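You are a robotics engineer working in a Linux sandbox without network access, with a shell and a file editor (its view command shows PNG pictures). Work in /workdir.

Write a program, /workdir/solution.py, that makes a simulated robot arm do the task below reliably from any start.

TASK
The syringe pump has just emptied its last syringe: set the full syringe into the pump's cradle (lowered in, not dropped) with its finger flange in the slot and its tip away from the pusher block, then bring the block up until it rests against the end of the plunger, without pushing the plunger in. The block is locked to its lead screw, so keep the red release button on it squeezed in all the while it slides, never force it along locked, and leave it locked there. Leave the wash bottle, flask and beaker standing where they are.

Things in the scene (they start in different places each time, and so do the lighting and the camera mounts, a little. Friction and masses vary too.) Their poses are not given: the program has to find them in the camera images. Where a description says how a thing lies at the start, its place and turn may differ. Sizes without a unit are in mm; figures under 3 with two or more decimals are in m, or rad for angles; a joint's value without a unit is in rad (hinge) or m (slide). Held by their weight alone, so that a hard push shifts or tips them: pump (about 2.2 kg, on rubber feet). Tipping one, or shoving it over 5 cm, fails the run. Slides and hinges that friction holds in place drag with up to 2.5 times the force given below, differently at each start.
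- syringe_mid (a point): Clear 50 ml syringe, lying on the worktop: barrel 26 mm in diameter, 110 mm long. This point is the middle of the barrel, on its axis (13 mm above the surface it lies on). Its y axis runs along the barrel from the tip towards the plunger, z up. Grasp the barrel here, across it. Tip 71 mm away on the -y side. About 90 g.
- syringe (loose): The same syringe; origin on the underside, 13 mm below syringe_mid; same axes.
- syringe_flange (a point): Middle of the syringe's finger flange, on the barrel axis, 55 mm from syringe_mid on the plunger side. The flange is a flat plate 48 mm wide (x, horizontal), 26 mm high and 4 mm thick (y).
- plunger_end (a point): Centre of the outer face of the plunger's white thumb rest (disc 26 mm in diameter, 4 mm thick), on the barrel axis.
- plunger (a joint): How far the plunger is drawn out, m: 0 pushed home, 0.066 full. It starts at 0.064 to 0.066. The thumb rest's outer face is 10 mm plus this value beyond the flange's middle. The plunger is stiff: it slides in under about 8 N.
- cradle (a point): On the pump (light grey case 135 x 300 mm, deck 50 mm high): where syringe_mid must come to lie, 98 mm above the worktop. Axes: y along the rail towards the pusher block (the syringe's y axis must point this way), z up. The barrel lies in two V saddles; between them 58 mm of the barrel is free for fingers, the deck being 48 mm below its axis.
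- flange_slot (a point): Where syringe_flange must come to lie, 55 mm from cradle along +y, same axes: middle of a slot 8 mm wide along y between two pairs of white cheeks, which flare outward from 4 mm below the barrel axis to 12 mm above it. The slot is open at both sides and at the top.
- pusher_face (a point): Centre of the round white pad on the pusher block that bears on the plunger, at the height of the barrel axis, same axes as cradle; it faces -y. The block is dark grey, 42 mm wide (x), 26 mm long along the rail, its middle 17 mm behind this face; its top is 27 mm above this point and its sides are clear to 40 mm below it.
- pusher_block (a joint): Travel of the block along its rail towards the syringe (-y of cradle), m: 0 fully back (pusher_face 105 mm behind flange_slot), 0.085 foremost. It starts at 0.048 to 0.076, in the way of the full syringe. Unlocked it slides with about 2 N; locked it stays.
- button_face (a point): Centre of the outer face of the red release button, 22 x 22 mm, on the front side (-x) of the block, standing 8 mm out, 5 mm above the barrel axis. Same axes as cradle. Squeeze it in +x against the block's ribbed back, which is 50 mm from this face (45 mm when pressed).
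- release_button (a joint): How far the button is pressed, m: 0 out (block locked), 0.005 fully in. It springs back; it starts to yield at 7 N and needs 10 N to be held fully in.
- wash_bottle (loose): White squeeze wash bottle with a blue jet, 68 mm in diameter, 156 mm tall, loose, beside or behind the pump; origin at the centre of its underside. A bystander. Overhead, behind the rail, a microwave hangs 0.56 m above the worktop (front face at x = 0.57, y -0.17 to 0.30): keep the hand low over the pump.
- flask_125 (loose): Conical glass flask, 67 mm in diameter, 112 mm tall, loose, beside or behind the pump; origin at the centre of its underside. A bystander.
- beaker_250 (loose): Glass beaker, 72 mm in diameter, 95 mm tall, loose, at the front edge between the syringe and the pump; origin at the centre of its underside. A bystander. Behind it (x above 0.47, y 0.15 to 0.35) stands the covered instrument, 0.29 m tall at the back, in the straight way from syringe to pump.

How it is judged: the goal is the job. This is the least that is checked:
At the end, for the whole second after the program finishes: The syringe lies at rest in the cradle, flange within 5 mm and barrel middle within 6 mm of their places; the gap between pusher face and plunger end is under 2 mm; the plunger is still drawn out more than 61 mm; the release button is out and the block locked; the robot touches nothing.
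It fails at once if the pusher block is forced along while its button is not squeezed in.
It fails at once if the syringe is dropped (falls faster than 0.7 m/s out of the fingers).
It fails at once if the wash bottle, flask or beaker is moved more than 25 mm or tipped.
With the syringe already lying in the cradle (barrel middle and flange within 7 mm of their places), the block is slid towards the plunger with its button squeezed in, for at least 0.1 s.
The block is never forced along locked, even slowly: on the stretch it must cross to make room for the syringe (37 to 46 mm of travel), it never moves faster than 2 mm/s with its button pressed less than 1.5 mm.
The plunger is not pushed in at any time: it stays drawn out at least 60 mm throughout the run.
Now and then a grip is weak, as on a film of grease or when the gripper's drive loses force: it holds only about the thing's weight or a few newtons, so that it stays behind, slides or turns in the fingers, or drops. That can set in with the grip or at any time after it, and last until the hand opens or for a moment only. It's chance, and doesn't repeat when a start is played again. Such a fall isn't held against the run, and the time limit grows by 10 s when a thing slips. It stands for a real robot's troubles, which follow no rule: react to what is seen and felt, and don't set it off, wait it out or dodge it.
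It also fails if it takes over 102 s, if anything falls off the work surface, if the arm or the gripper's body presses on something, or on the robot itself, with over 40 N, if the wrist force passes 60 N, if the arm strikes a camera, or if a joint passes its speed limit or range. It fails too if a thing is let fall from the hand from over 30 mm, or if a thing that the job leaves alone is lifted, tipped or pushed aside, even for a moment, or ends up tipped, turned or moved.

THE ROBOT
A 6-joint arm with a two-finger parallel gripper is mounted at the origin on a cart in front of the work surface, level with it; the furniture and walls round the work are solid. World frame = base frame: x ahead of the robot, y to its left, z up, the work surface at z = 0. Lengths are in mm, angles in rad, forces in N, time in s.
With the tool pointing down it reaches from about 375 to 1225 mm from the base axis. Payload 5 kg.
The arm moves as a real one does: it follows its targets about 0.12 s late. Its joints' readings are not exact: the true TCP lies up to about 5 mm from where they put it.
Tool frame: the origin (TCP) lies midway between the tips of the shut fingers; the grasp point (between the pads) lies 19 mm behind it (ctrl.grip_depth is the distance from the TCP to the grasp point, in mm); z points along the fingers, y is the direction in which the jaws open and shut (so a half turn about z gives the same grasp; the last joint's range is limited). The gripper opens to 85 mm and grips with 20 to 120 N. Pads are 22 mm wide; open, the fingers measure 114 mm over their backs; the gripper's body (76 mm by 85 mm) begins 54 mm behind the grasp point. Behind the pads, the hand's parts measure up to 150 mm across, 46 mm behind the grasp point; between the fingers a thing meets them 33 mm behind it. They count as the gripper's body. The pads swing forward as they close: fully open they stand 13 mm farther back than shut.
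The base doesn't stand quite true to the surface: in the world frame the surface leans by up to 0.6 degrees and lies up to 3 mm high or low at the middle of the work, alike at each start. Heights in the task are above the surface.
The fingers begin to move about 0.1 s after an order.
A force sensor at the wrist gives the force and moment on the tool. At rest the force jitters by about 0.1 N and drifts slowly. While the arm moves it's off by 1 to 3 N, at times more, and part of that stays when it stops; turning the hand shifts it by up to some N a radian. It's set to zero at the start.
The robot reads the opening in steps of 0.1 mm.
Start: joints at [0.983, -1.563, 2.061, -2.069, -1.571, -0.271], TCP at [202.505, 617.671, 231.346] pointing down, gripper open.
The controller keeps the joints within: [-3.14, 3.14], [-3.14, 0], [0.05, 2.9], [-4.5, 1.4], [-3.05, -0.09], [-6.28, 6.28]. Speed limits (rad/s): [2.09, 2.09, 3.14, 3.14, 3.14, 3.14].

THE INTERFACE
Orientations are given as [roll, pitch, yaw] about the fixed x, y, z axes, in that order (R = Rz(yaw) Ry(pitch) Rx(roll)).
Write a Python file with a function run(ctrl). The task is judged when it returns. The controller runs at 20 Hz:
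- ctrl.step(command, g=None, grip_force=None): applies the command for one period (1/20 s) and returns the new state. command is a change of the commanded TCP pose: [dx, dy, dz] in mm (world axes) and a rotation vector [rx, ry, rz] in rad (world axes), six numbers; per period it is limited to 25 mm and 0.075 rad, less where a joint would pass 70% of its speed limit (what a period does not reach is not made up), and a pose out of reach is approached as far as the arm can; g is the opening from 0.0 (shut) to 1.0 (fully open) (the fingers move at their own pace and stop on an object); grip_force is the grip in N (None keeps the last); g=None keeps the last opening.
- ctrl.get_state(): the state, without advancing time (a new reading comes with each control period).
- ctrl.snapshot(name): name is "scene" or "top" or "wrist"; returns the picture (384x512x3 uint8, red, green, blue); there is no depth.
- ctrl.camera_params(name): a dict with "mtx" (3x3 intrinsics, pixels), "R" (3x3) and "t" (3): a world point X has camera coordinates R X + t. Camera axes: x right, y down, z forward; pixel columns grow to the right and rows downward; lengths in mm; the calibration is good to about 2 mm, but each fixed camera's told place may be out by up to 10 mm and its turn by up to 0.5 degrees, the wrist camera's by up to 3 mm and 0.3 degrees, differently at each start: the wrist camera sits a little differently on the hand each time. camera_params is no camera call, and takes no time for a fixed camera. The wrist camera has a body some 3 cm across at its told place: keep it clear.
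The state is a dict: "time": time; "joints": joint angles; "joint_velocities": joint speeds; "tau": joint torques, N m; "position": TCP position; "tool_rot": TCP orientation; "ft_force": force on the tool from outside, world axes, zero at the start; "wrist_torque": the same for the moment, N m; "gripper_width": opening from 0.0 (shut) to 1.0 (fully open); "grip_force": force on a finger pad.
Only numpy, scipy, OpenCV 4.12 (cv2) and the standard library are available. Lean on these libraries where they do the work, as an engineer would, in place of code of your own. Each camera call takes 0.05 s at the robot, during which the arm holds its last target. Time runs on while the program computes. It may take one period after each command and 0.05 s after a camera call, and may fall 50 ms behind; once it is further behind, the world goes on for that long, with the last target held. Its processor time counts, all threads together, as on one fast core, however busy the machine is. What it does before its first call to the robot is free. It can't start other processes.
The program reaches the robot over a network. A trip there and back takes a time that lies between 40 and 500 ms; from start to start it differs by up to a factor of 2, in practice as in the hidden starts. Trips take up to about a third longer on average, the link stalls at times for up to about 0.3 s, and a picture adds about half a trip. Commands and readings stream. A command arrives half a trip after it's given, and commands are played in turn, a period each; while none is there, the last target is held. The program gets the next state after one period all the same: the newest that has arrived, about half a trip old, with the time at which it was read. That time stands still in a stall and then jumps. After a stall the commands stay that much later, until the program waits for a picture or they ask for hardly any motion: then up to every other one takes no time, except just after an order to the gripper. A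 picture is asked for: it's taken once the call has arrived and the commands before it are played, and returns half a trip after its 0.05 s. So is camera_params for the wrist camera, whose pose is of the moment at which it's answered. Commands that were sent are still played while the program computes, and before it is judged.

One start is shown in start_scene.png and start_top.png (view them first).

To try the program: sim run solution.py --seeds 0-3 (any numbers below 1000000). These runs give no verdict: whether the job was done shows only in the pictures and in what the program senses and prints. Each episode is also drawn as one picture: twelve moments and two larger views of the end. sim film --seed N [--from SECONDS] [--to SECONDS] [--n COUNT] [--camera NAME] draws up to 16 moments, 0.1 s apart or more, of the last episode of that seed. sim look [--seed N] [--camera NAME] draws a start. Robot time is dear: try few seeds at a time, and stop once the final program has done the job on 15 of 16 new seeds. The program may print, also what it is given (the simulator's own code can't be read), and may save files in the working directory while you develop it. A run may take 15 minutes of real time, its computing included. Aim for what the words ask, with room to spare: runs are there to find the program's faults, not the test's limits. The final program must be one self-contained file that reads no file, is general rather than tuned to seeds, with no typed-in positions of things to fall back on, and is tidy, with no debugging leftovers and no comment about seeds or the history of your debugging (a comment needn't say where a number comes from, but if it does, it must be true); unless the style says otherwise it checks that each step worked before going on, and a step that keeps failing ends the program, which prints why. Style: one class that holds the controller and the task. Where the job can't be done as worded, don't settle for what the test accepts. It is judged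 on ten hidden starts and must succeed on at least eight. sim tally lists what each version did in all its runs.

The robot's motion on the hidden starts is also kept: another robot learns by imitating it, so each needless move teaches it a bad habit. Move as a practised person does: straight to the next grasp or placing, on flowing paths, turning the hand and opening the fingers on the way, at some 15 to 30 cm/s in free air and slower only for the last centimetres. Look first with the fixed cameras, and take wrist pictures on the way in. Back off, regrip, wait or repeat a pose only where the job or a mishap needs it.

View /workdir/start_scene.png

View /workdir/start_top.png

```bash
cd /workdir; ls -la; sim --help; sim run --help; sim look --help; sim film --help; nproc; python3 -V
```

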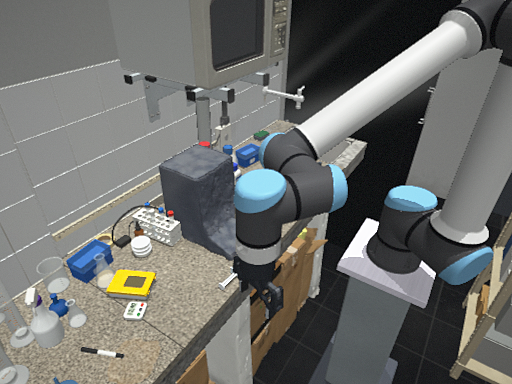

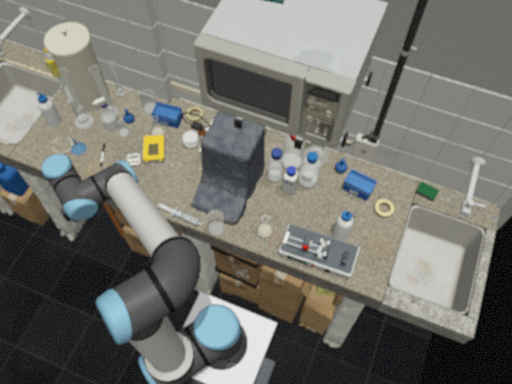

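```text
total 696
drwxr-xr-x  3 agent agent   4096 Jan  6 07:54 .
drwxr-xr-x 23 root  root    4096 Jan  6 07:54 ..
drwxr-xr-x  2 agent agent   4096 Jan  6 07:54 pics
-rw-r--r--  1 agent agent 351962 Jan  1  1970 start_scene.png
-rw-r--r--  1 agent agent 346916 Jan  1  1970 start_top.png
usage: sim [-h] {run,look,film,tally} ...

positional arguments:
  {run,look,film,tally}

options:
  -h, --help            show this help message and exit
usage: sim run [-h] [--seeds SEEDS] [--film] program

positional arguments:
  program

options:
  -h, --help     show this help message and exit
  --seeds SEEDS
  --film
usage: sim look [-h] [--seed SEED] [--camera CAMERA]

options:
  -h, --help       show this help message and exit
  --seed SEED
  --camera CAMERA
usage: sim film [-h] [--seed SEED] [--from START] [--to STOP] [--n N]
                [--camera CAMERA]

options:
  -h, --help       show this help message and exit
  --seed SEED
  --from START
  --to STOP
  --n N
  --camera CAMERA
4
Python 3.13.15
```

```bash
cd /workdir; mkdir -p d; cat > probe0.py <<'E'
import numpy as np, cv2, pickle, time,os
def run(ctrl):
    out={}
    s=ctrl.get_state(); print(s)
    for n in ['top','scene','wrist']:
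        im=ctrl.snapshot(n); p=ctrl.camera_params(n); out[n]=(im,p)
        print(n,p,-np.array(p['R']).T@np.array(p['t']), ctrl.get_state()['time'])
    out['s']=s
    print([a for a in dir(ctrl)], ctrl.grip_depth)
    k=len([f for f in os.listdir('d') if f.startswith('p0')])
    pickle.dump(out,open(f'd/p0_{int(time.time()*1000)}.pkl','wb'))
E
sim run probe0.py --seeds 0-3; ls d pics
```

```text
seed 0: ran (2.04 s)
  peaks (forces smoothed over 0.04 s; joint_speed as a share of its limit): {'wrist_N': 0.03, 'joint_speed': 0.0}
  printed:
    {'time': 0.0, 'joints': array([ 0.98299632, -1.56330189,  2.06120691, -2.0687986 , -1.57079942,
           -0.27100959]), 'joint_velocities': array([ 0.00025181, -0.0002047 , -0.00065725, -0.00017473, -0.00047363,
           -0.00012605]), 'tau': array([-1.35825782e-01, -4.20836570e+01, -4.14268603e+01, -4.13116698e+00,
           -9.44732807e-03,  8.69088158e-03]), 'position': array([202.50442963, 617.66672605, 231.34286545]), 'tool_rot': array([ 3.14156364e+00, -9.28699619e-05,  1.25400591e+00]), 'ft_force': array([0., 0., 0.]), 'wrist_torque': array([-4.41592719e-05, -6.21335064e-04,  3.75852042e-04]), 'grip_force': 0.0, 'gripper_width': 1.0001170960187353}
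    top {'mtx': array([[507.50327969,   0.        , 257.21448719],
           [  0.        , 507.50327969, 200.15043934],
           [  0.        ,   0.        ,   1.        ]]), 'R': array([[ 0.37629563, -0.92649078, -0.00405341],
           [-0.81783297, -0.33010188, -0.47136184],
           [ 0.43537436,  0.18068641, -0.8819306 ]]), 't': array([-117.14020496,  532.27904562, 1857.13095894])} [-329.1524972  -268.38133283 1888.28183873] 0.15
    scene {'mtx': array([[350.4510919 ,   0.        , 254.09410512],
           [  0.        , 350.4510919 , 190.26478307],
           [  0.        ,   0.        ,   1.        ]]), 'R': array([[-0.86254168, -0.50557699, -0.02034117],
           [-0.28327353,  0.51580943, -0.80851515],
           [ 0.41925882, -0.69161589, -0.58812371]]), 't': array([ 485.19048886,  174.23470712, 1288.1458011 ])} [ -72.21338932 1046.33135177  908.32982844] 0.375
    wrist {'mtx': array([[364.76679   ,   0.        , 258.48768775],
           [  0.        , 364.76679   , 198.24909276],
           [  0.        ,   0.        ,   1.        ]]), 'R': array([[ 9.49929048e-01, -3.12465528e-01,  3.14011726e-04],
           [-2.99238037e-01, -9.09425822e-01,  2.88792782e-01],
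           [-8.99522186e-02, -2.74426617e-01, -9.57391576e-01]]), 't': array([-11.54500533, 586.01490994, 566.95901357])} [237.32410841 684.91831901 373.56853285] 0.6833
    ['PlanningError', '__class__', '__delattr__', '__dict__', '__dir__', '__doc__', '__eq__', '__format__', '__ge__', '__getattribute__', '__getstate__', '__gt__', '__hash__', '__init__', '__init_subclass__', '__le__', '__lt__', '__module__', '__ne__', '__new__', '__reduce__', '__reduce_ex__', '__repr__', '__setattr__', '__sizeof__', '__str__', '__subclasshook__', '__weakref__', 'camera_params', 'get_state', 'grip_depth', 'snapshot', 'step'] 18.700000000000003
seed 1: ran (1.89 s)
  peaks (forces smoothed over 0.04 s; joint_speed as a share of its limit): {'wrist_N': 0.03, 'joint_speed': 0.0}
  printed:
    {'time': 0.0, 'joints': array([ 0.98300081, -1.56329777,  2.06120065, -2.06880306, -1.57079815,
           -0.27099772]), 'joint_velocities': array([-1.79091511e-04,  9.90534772e-05, -5.65343564e-04,  5.86755842e-05,
            7.25442856e-04,  4.17653822e-04]), 'tau': array([-1.31052726e-01, -4.21125196e+01, -4.14159665e+01, -4.12789825e+00,
            1.48751043e-02,  2.03835640e-02]), 'position': array([202.50413752, 617.67201882, 231.34471666]), 'tool_rot': array([ 3.14156309e+00, -9.95808274e-05,  1.25399852e+00]), 'ft_force': array([0., 0., 0.]), 'wrist_torque': array([0.00720163, 0.00480081, 0.00271365]), 'grip_force': 0.0, 'gripper_width': 1.0001170960187353}
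    top {'mtx': array([[507.50327969,   0.        , 257.21448719],
           [  0.        , 507.50327969, 200.15043934],
           [  0.        ,   0.        ,   1.        ]]), 'R': array([[ 0.36261189, -0.93170113, -0.02110952],
           [-0.83120198, -0.31308893, -0.45943289],
           [ 0.42144499,  0.1841421 , -0.8879616 ]]), 't': array([ -97.63290464,  499.20586553, 1861.90956202])} [-334.34869472 -277.52480032 1880.59480828] 0.125
    scene {'mtx': array([[350.4510919 ,   0.        , 254.09410512],
           [  0.        , 350.4510919 , 190.26478307],
           [  0.        ,   0.        ,   1.        ]]), 'R': array([[-0.84026074, -0.54215259, -0.00569618],
           [-0.31501892,  0.49673214, -0.8087152 ],
           [ 0.44127652, -0.67773723, -0.58817284]]), 't': array([ 537.40342286,  187.09721162, 1279.95427194])} [ -54.31560024 1065.89012219  907.20383969] 0.2917
    wrist {'mtx': array([[364.76679   ,   0.        , 258.48768775],
           [  0.        , 364.76679   , 198.24909276],
           [  0.        ,   0.        ,   1.        ]]), 'R': array([[ 9.49929042e-01, -3.12465545e-01,  3.13787358e-04],
           [-2.99237970e-01, -9.09425769e-01,  2.88793018e-01],
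           [-8.99525014e-02, -2.74426772e-01, -9.57391505e-01]]), 't': array([-11.54386024, 586.0149746 , 566.958685  ])} [237.32313147 684.91870232 373.5680181 ] 0.5583
    ['PlanningError', '__class__', '__delattr__', '__dict__', '__dir__', '__doc__', '__eq__', '__format__', '__ge__', '__getattribute__', '__getstate__', '__gt__', '__hash__', '__init__', '__init_subclass__', '__le__', '__lt__', '__module__', '__ne__', '__new__', '__reduce__', '__reduce_ex__', '__repr__', '__setattr__', '__sizeof__', '__str__', '__subclasshook__', '__weakref__', 'camera_params', 'get_state', 'grip_depth', 'snapshot', 'step'] 18.700000000000003
seed 2: ran (2.24 s)
  peaks (forces smoothed over 0.04 s; joint_speed as a share of its limit): {'wrist_N': 0.03, 'joint_speed': 0.0}
  printed:
    {'time': 0.0, 'joints': array([ 0.98300685, -1.56329762,  2.06120354, -2.06879902, -1.57080303,
           -0.27099412]), 'joint_velocities': array([-0.0002568 , -0.00028999,  0.00036302,  0.00030943,  0.00042351,
           -0.00058423]), 'tau': array([-1.35746711e-01, -4.21319214e+01, -4.14277205e+01, -4.13160576e+00,
           -7.45013008e-03, -1.59682420e-02]), 'position': array([202.50003761, 617.67013528, 231.34234019]), 'tool_rot': array([ 3.14156029e+00, -9.14444964e-05,  1.25400096e+00]), 'ft_force': array([0., 0., 0.]), 'wrist_torque': array([-0.00011055,  0.00104624,  0.00078896]), 'grip_force': 0.0, 'gripper_width': 1.0001170960187353}
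    top {'mtx': array([[507.50327969,   0.        , 257.21448719],
           [  0.        , 507.50327969, 200.15043934],
           [  0.        ,   0.        ,   1.        ]]), 'R': array([[ 0.35680267, -0.93394308, -0.02102783],
           [-0.82848224, -0.30595174, -0.46905299],
           [ 0.43163529,  0.18478054, -0.88291966]]), 't': array([-105.00740608,  524.50477904, 1891.5738503 ])} [-344.46020886 -287.12383393 1913.92019641] 0.25
    scene {'mtx': array([[350.4510919 ,   0.        , 254.09410512],
           [  0.        , 350.4510919 , 190.26478307],
           [  0.        ,   0.        ,   1.        ]]), 'R': array([[-8.44574527e-01, -5.35437979e-01,  1.95045086e-04],
           [-3.16921095e-01,  4.99602660e-01, -8.06199852e-01],
           [ 4.31572575e-01, -6.80957673e-01, -5.91643272e-01]]), 't': array([ 495.62136142,  187.08753347, 1288.37189119])} [ -78.1448111  1049.23179554  912.9898339 ] 0.4917
    wrist {'mtx': array([[364.76679   ,   0.        , 258.48768775],
           [  0.        , 364.76679   , 198.24909276],
           [  0.        ,   0.        ,   1.        ]]), 'R': array([[ 9.49929037e-01, -3.12465560e-01,  3.13913348e-04],
           [-2.99238037e-01, -9.09425809e-01,  2.88792826e-01],
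           [-8.99523310e-02, -2.74426626e-01, -9.57391563e-01]]), 't': array([-11.53923662, 586.01586156, 566.9567601 ])} [237.3187739  684.92036526 373.56606459] 0.875
    ['PlanningError', '__class__', '__delattr__', '__dict__', '__dir__', '__doc__', '__eq__', '__format__', '__ge__', '__getattribute__', '__getstate__', '__gt__', '__hash__', '__init__', '__init_subclass__', '__le__', '__lt__', '__module__', '__ne__', '__new__', '__reduce__', '__reduce_ex__', '__repr__', '__setattr__', '__sizeof__', '__str__', '__subclasshook__', '__weakref__', 'camera_params', 'get_state', 'grip_depth', 'snapshot', 'step'] 18.700000000000003
seed 3: ran (2.22 s)
  peaks (forces smoothed over 0.04 s; joint_speed as a share of its limit): {'wrist_N': 0.03, 'joint_speed': 0.0}
  printed:
    {'time': 0.0, 'joints': array([ 0.98300249, -1.56329843,  2.06119906, -2.06879953, -1.57079211,
           -0.27100008]), 'joint_velocities': array([-3.59416137e-04,  3.00547135e-04,  3.49568405e-05,  4.33472889e-04,
           -7.71566578e-05, -4.37903286e-04]), 'tau': array([-1.54168766e-01, -4.21645184e+01, -4.14326791e+01, -4.10691215e+00,
            2.93638838e-03, -3.26976541e-03]), 'position': array([202.50154845, 617.67319781, 231.34569364]), 'tool_rot': array([ 3.14156926e+00, -9.99559679e-05,  1.25400258e+00]), 'ft_force': array([0., 0., 0.]), 'wrist_torque': array([-0.00566944,  0.00088799,  0.00432196]), 'grip_force': 0.0, 'gripper_width': 1.0001170960187353}
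    top {'mtx': array([[507.50327969,   0.        , 257.21448719],
           [  0.        , 507.50327969, 200.15043934],
           [  0.        ,   0.        ,   1.        ]]), 'R': array([[ 0.38378091, -0.92339216, -0.00769003],
           [-0.82080032, -0.33730247, -0.46099227],
           [ 0.42308278,  0.18323202, -0.88737083]]), 't': array([-124.06200333,  512.03598398, 1885.17931306])} [-329.6949781  -287.27209177 1907.94371999] 0.1917
    scene {'mtx': array([[350.4510919 ,   0.        , 254.09410512],
           [  0.        , 350.4510919 , 190.26478307],
           [  0.        ,   0.        ,   1.        ]]), 'R': array([[-0.83603144, -0.54836536,  0.01862439],
           [-0.33325729,  0.4805293 , -0.8111912 ],
           [ 0.43587959, -0.68438806, -0.58448436]]), 't': array([ 508.91504147,  211.6827001 , 1292.3041476 ])} [ -67.27522608 1061.78916944  917.56847073] 0.4417
    wrist {'mtx': array([[364.76679   ,   0.        , 258.48768775],
           [  0.        , 364.76679   , 198.24909276],
           [  0.        ,   0.        ,   1.        ]]), 'R': array([[ 9.49929022e-01, -3.12465605e-01,  3.13771559e-04],
           [-2.99238048e-01, -9.09425826e-01,  2.88792759e-01],
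           [-8.99524522e-02, -2.74426515e-01, -9.57391583e-01]]), 't': array([-11.54305588, 586.01536581, 566.95902412])} [237.3225324  684.91928951 373.56842561] 0.8583
    ['PlanningError', '__class__', '__delattr__', '__dict__', '__dir__', '__doc__', '__eq__', '__format__', '__ge__', '__getattribute__', '__getstate__', '__gt__', '__hash__', '__init__', '__init_subclass__', '__le__', '__lt__', '__module__', '__ne__', '__new__', '__reduce__', '__reduce_ex__', '__repr__', '__setattr__', '__sizeof__', '__str__', '__subclasshook__', '__weakref__', 'camera_params', 'get_state', 'grip_depth', 'snapshot', 'step'] 18.700000000000003
4 run
d:
p0_1799222156688.pkl
p0_1799222156753.pkl
p0_1799222156897.pkl
p0_1799222157053.pkl

pics:
```

```bash
cd /workdir; cat > v0.py <<'E'
import pickle,glob,cv2,numpy as np
ims=[];w=[]
for f in sorted(glob.glob('d/p0*')):
    o=pickle.load(open(f,'rb'))
    ims.append(cv2.resize(o['top'][0][140:310,130:400],None,fx=4,fy=4,interpolation=cv2.INTER_CUBIC))
    w.append(o['wrist'][0])
cv2.imwrite('a.png',np.vstack([np.hstack(ims[:2]),np.hstack(ims[2:])])[...,::-1])
cv2.imwrite('b.png',np.vstack([np.hstack(w[:2]),np.hstack(w[2:])])[...,::-1])
E
python3 v0.py; ls pics . 
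```

View /workdir/a.png

View /workdir/b.png

```text
.:
a.png
b.png
d
pics
probe0.py
start_scene.png
start_top.png
v0.py

pics:
```

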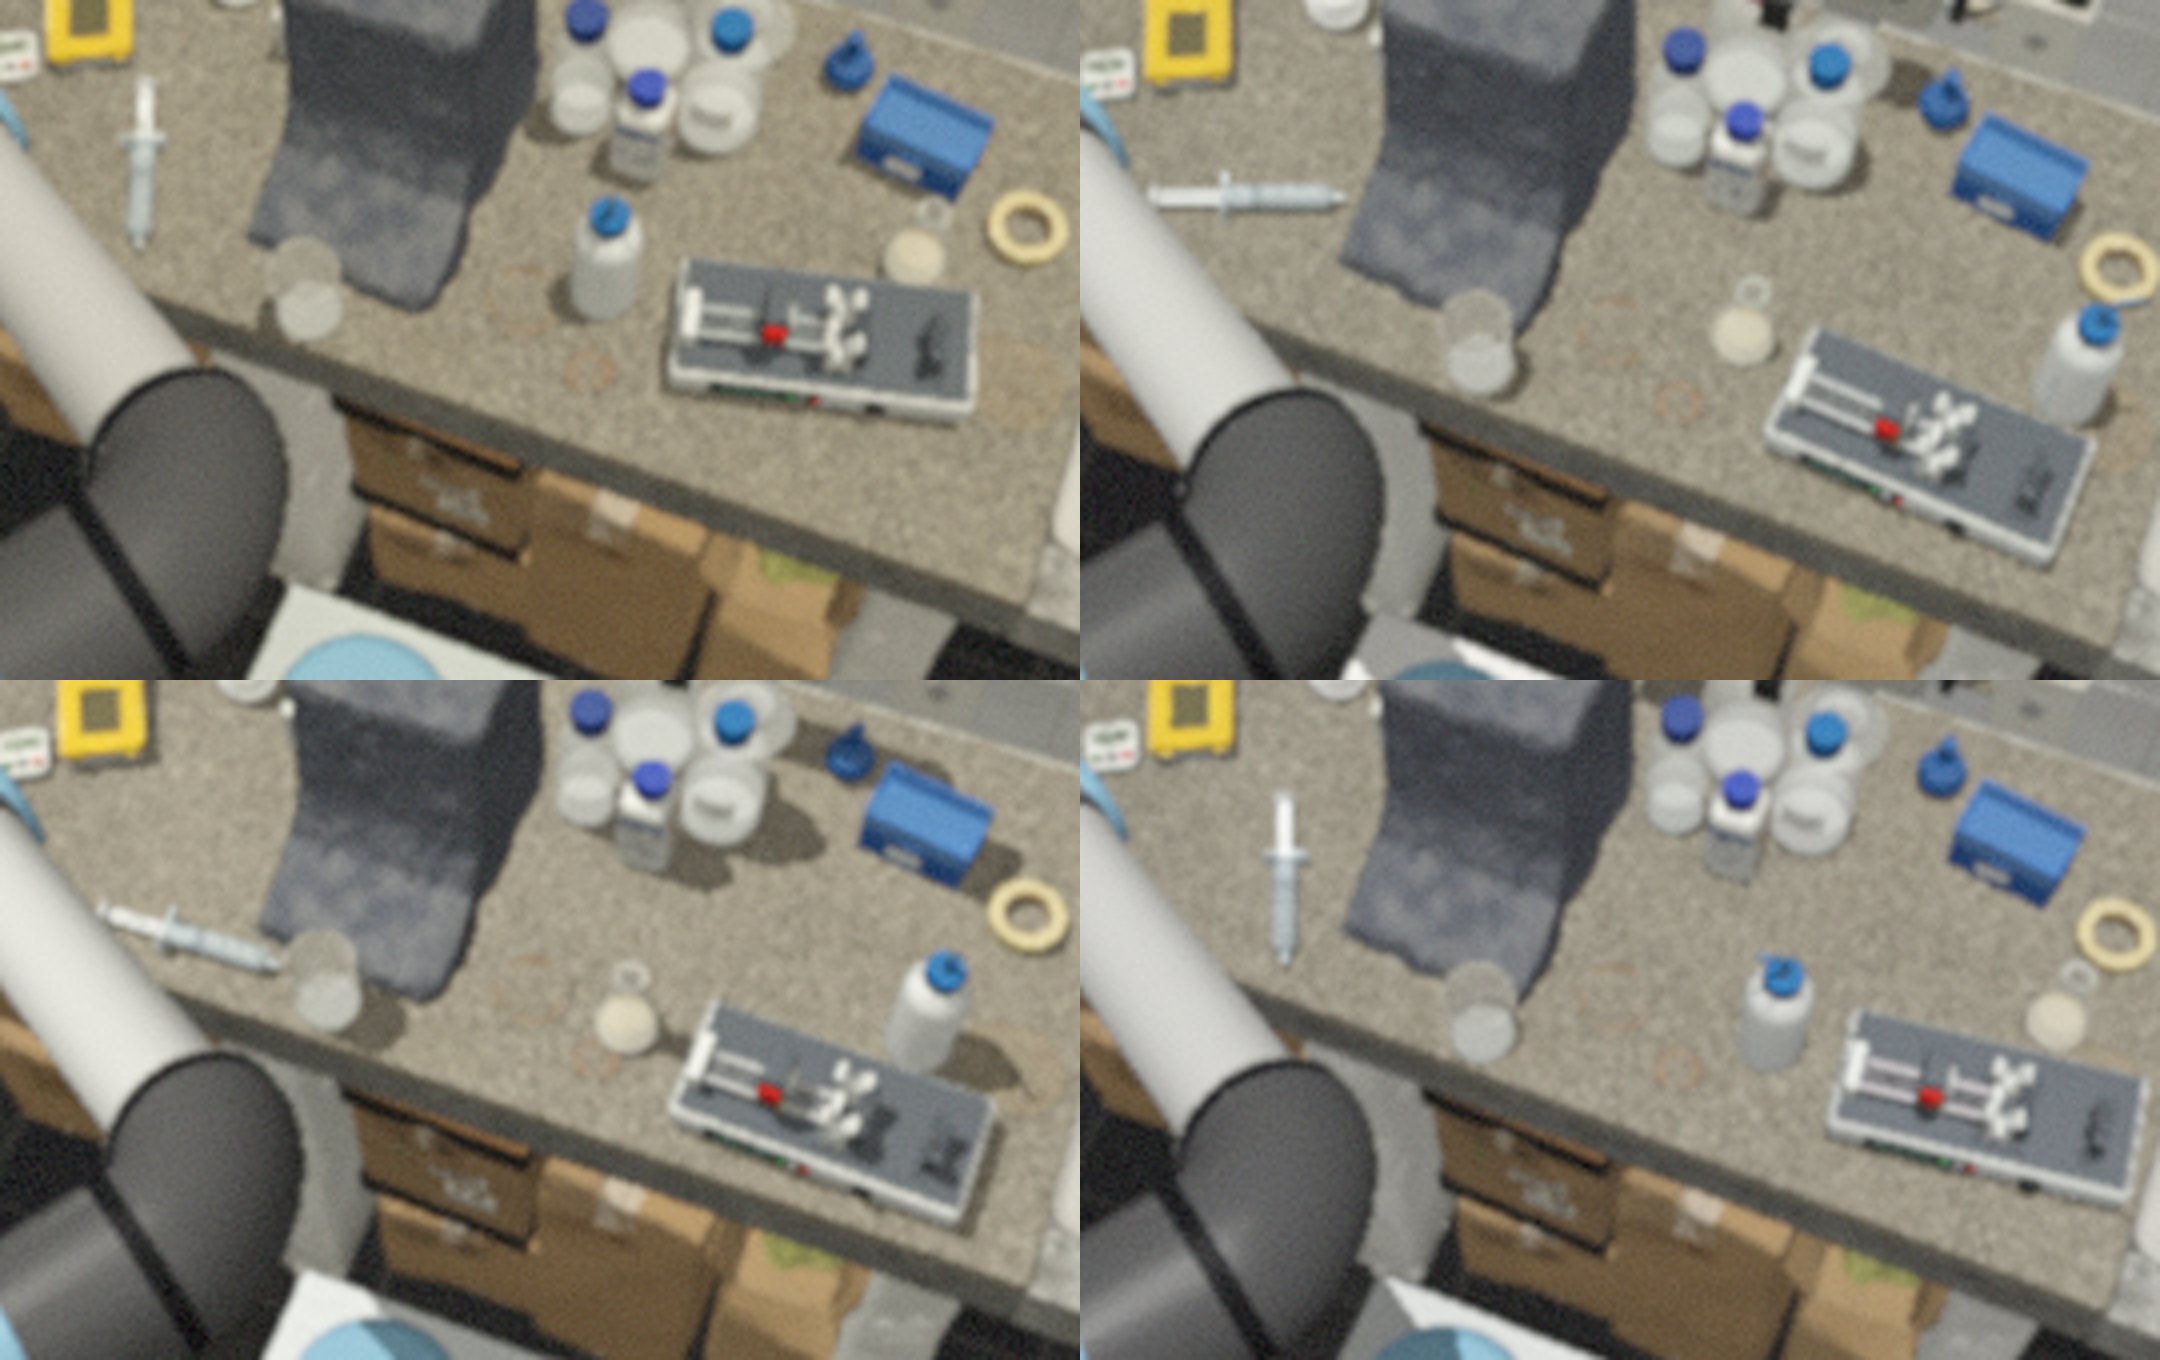

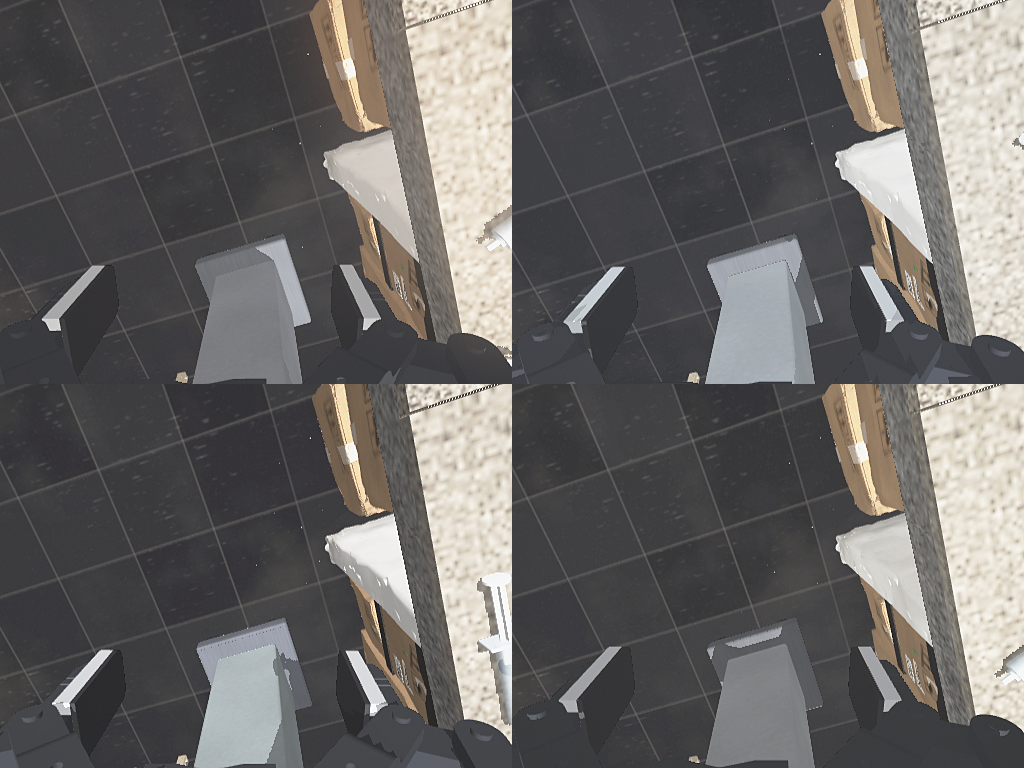

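```bash
cd /workdir; cat > util.py <<'E'
import numpy as np, cv2
def rect(im,p,z,x0,x1,y0,y1,s,grid=None):
    # image: columns = -y, rows = -x
    ys=np.arange(y1,y0,-1/s); xs=np.arange(x1,x0,-1/s)
    Y,X=np.meshgrid(ys,xs)
    P=np.stack([X,Y,np.full_like(X,z)],-1)@p['R'].T+p['t']
    uv=P@p['mtx'].T; uv=(uv[...,:2]/uv[...,2:]).astype(np.float32)
    o=cv2.remap(im,uv[...,0],uv[...,1],cv2.INTER_CUBIC)
    if grid:
        for x in range(int(np.ceil(x0/grid)*grid),int(x1),grid):
            r=int((x1-x)*s); o[r,::4]=(255,255,0); cv2.putText(o,str(x),(0,r),0,.4,(255,255,0))
        for y in range(int(np.ceil(y0/grid)*grid),int(y1),grid):
            c=min(int((y1-y)*s),o.shape[1]-1); o[::4,c]=(255,255,0); cv2.putText(o,str(y),(c,12),0,.4,(255,255,0))
    return o
E
cat > v0.py <<'E'
import pickle,glob,cv2,numpy as np
from util import *
ims=[];w=[]
for f in sorted(glob.glob('d/p0*')):
    o=pickle.load(open(f,'rb'))
    ims.append(rect(*o['top'],13,300,800,-450,750,0.8,100))
cv2.imwrite('a.png',np.vstack([np.hstack(ims[:2]),np.hstack(ims[2:])])[...,::-1])
E
python3 v0.py; for s in 4 5 6 7 8 9 10 11 12 13 14 15; do sim look --seed $s --camera top; done; ls pics
```

View /workdir/a.png

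```text
picture: /workdir/pics/look_1.png
picture: /workdir/pics/look_2.png
picture: /workdir/pics/look_3.png
picture: /workdir/pics/look_4.png
picture: /workdir/pics/look_5.png
picture: /workdir/pics/look_6.png
picture: /workdir/pics/look_7.png
picture: /workdir/pics/look_8.png
picture: /workdir/pics/look_9.png
picture: /workdir/pics/look_10.png
picture: /workdir/pics/look_11.png
picture: /workdir/pics/look_12.png
look_1.png
look_10.png
look_11.png
look_12.png
look_2.png
look_3.png
look_4.png
look_5.png
look_6.png
look_7.png
look_8.png
look_9.png
Traceback (most recent call last):
  File "/workdir/v0.py", line 6, in <module>
    ims.append(rect(*o['top'],13,300,800,-450,750,0.8,100))
               ~~~~^^^^^^^^^^^^^^^^^^^^^^^^^^^^^^^^^^^^^^^
  File "/workdir/util.py", line 11, in rect
    r=int((x1-x)*s); o[r,::4]=(255,255,0); cv2.putText(o,str(x),(0,r),0,.4,(255,255,0))
                     ~^^^^^^^
IndexError: index 400 is out of bounds for axis 0 with size 400
```

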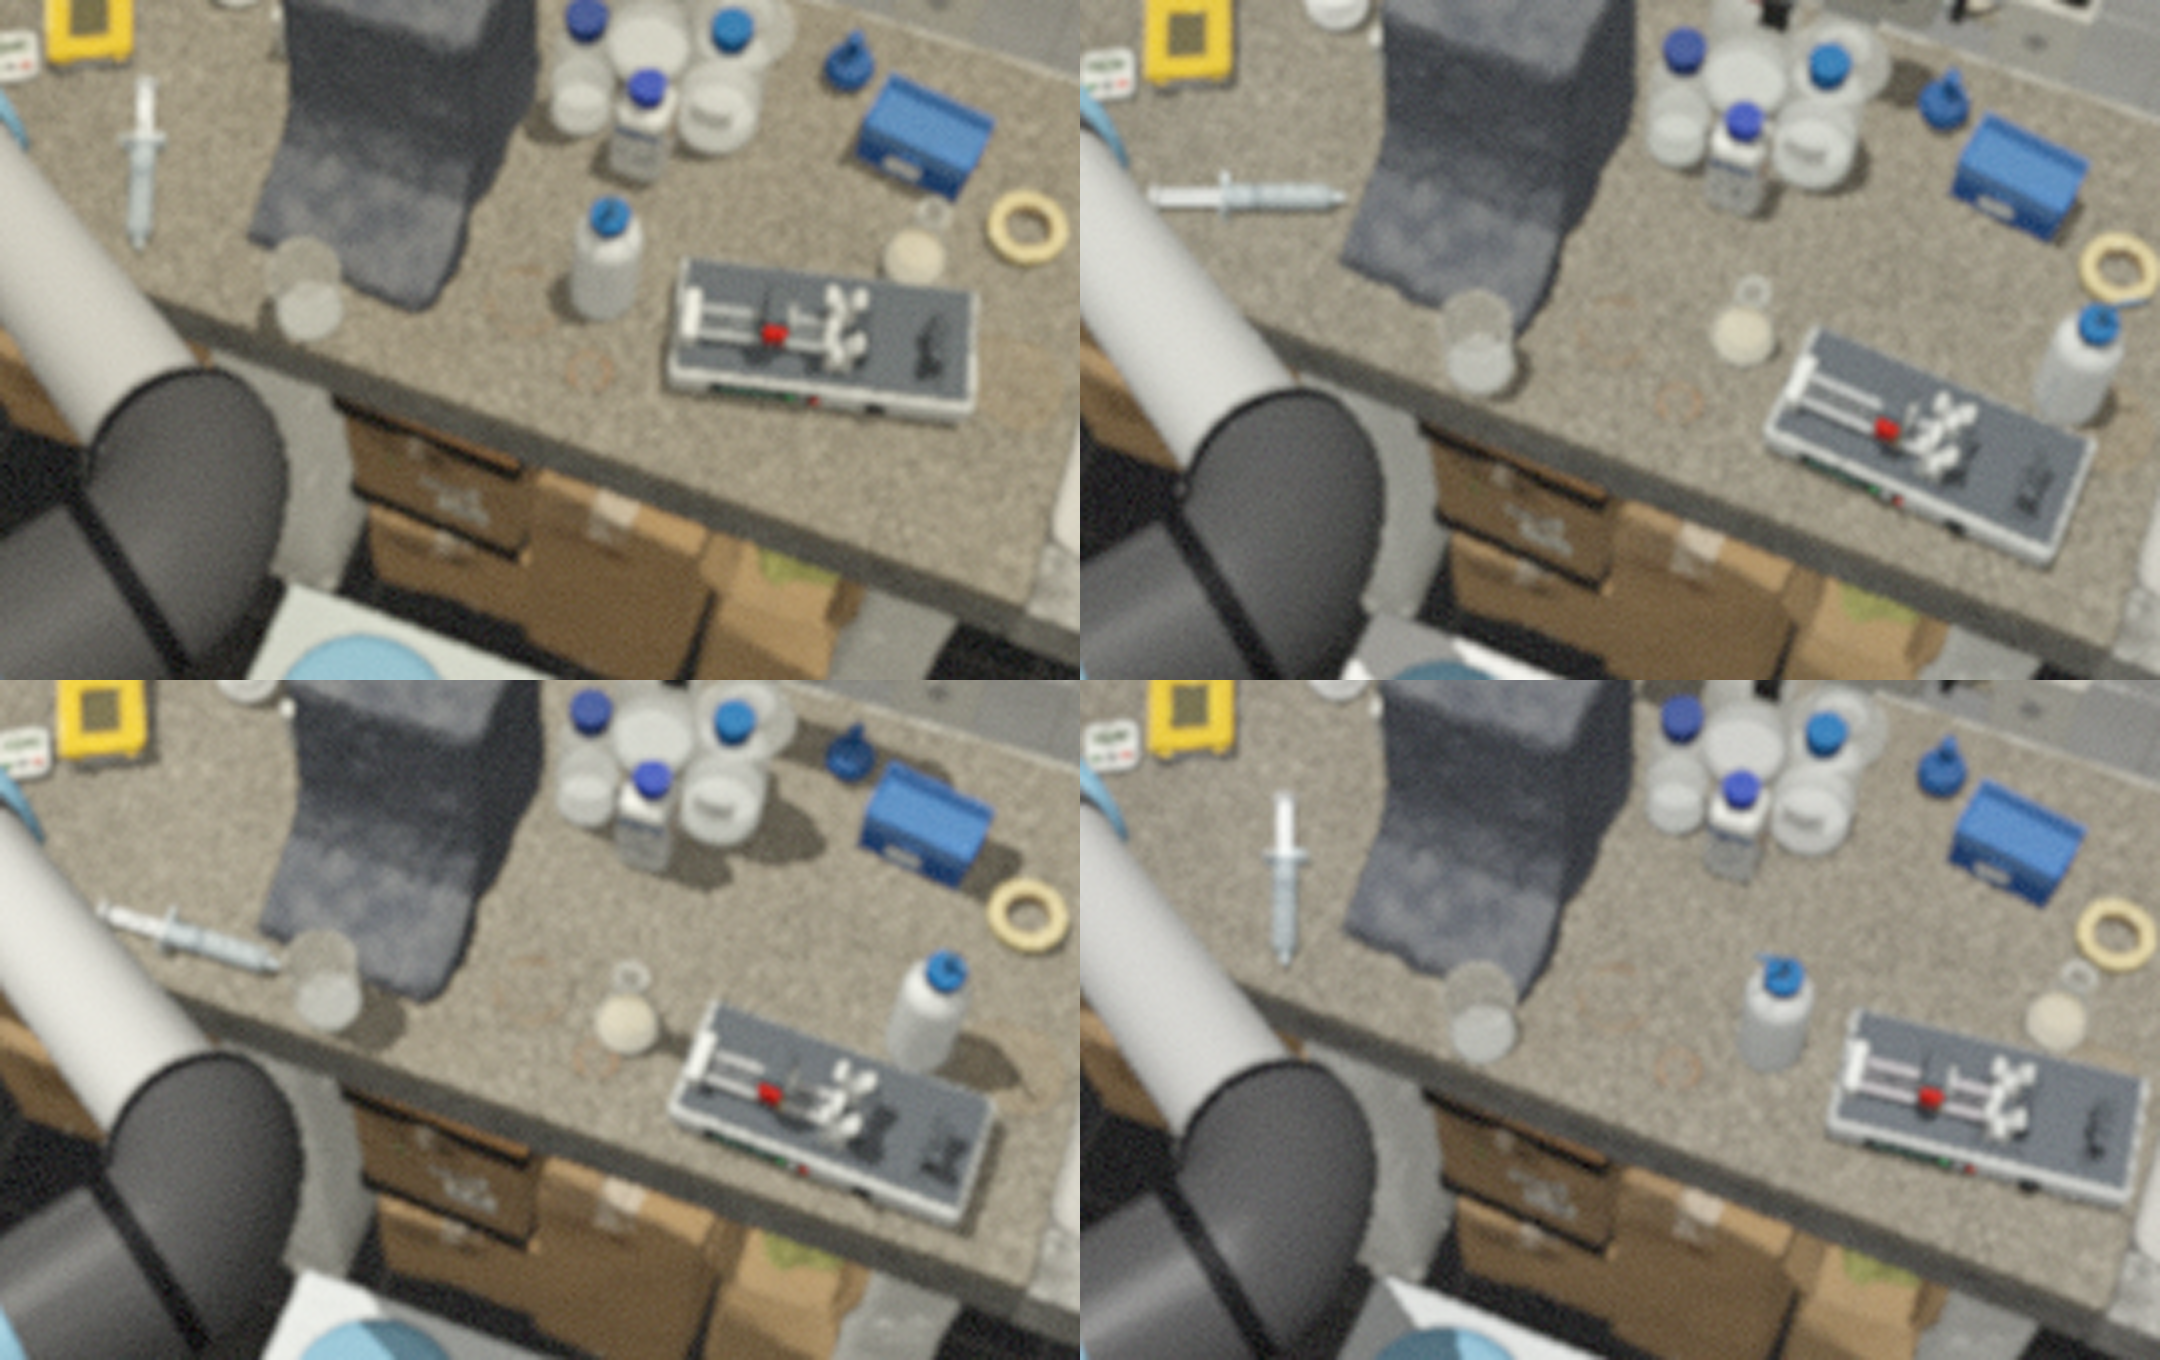

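```bash
cd /workdir; sed -i 's/r=int((x1-x)\*s);/r=min(int((x1-x)*s),o.shape[0]-1);/' util.py; python3 v0.py
python3 -c "
import cv2,numpy as np
ims=[cv2.imread(f'pics/look_{i}.png') for i in range(1,13)]
print(ims[0].shape)
ims=[cv2.resize(i[140:300,130:400],None,fx=2.4,fy=2.4,interpolation=2) for i in ims]
cv2.imwrite('b.png',np.vstack([np.hstack(ims[i:i+3]) for i in range(0,12,3)]))"
```

View /workdir/a.png

View /workdir/b.png

```text
(384, 512, 3)
```

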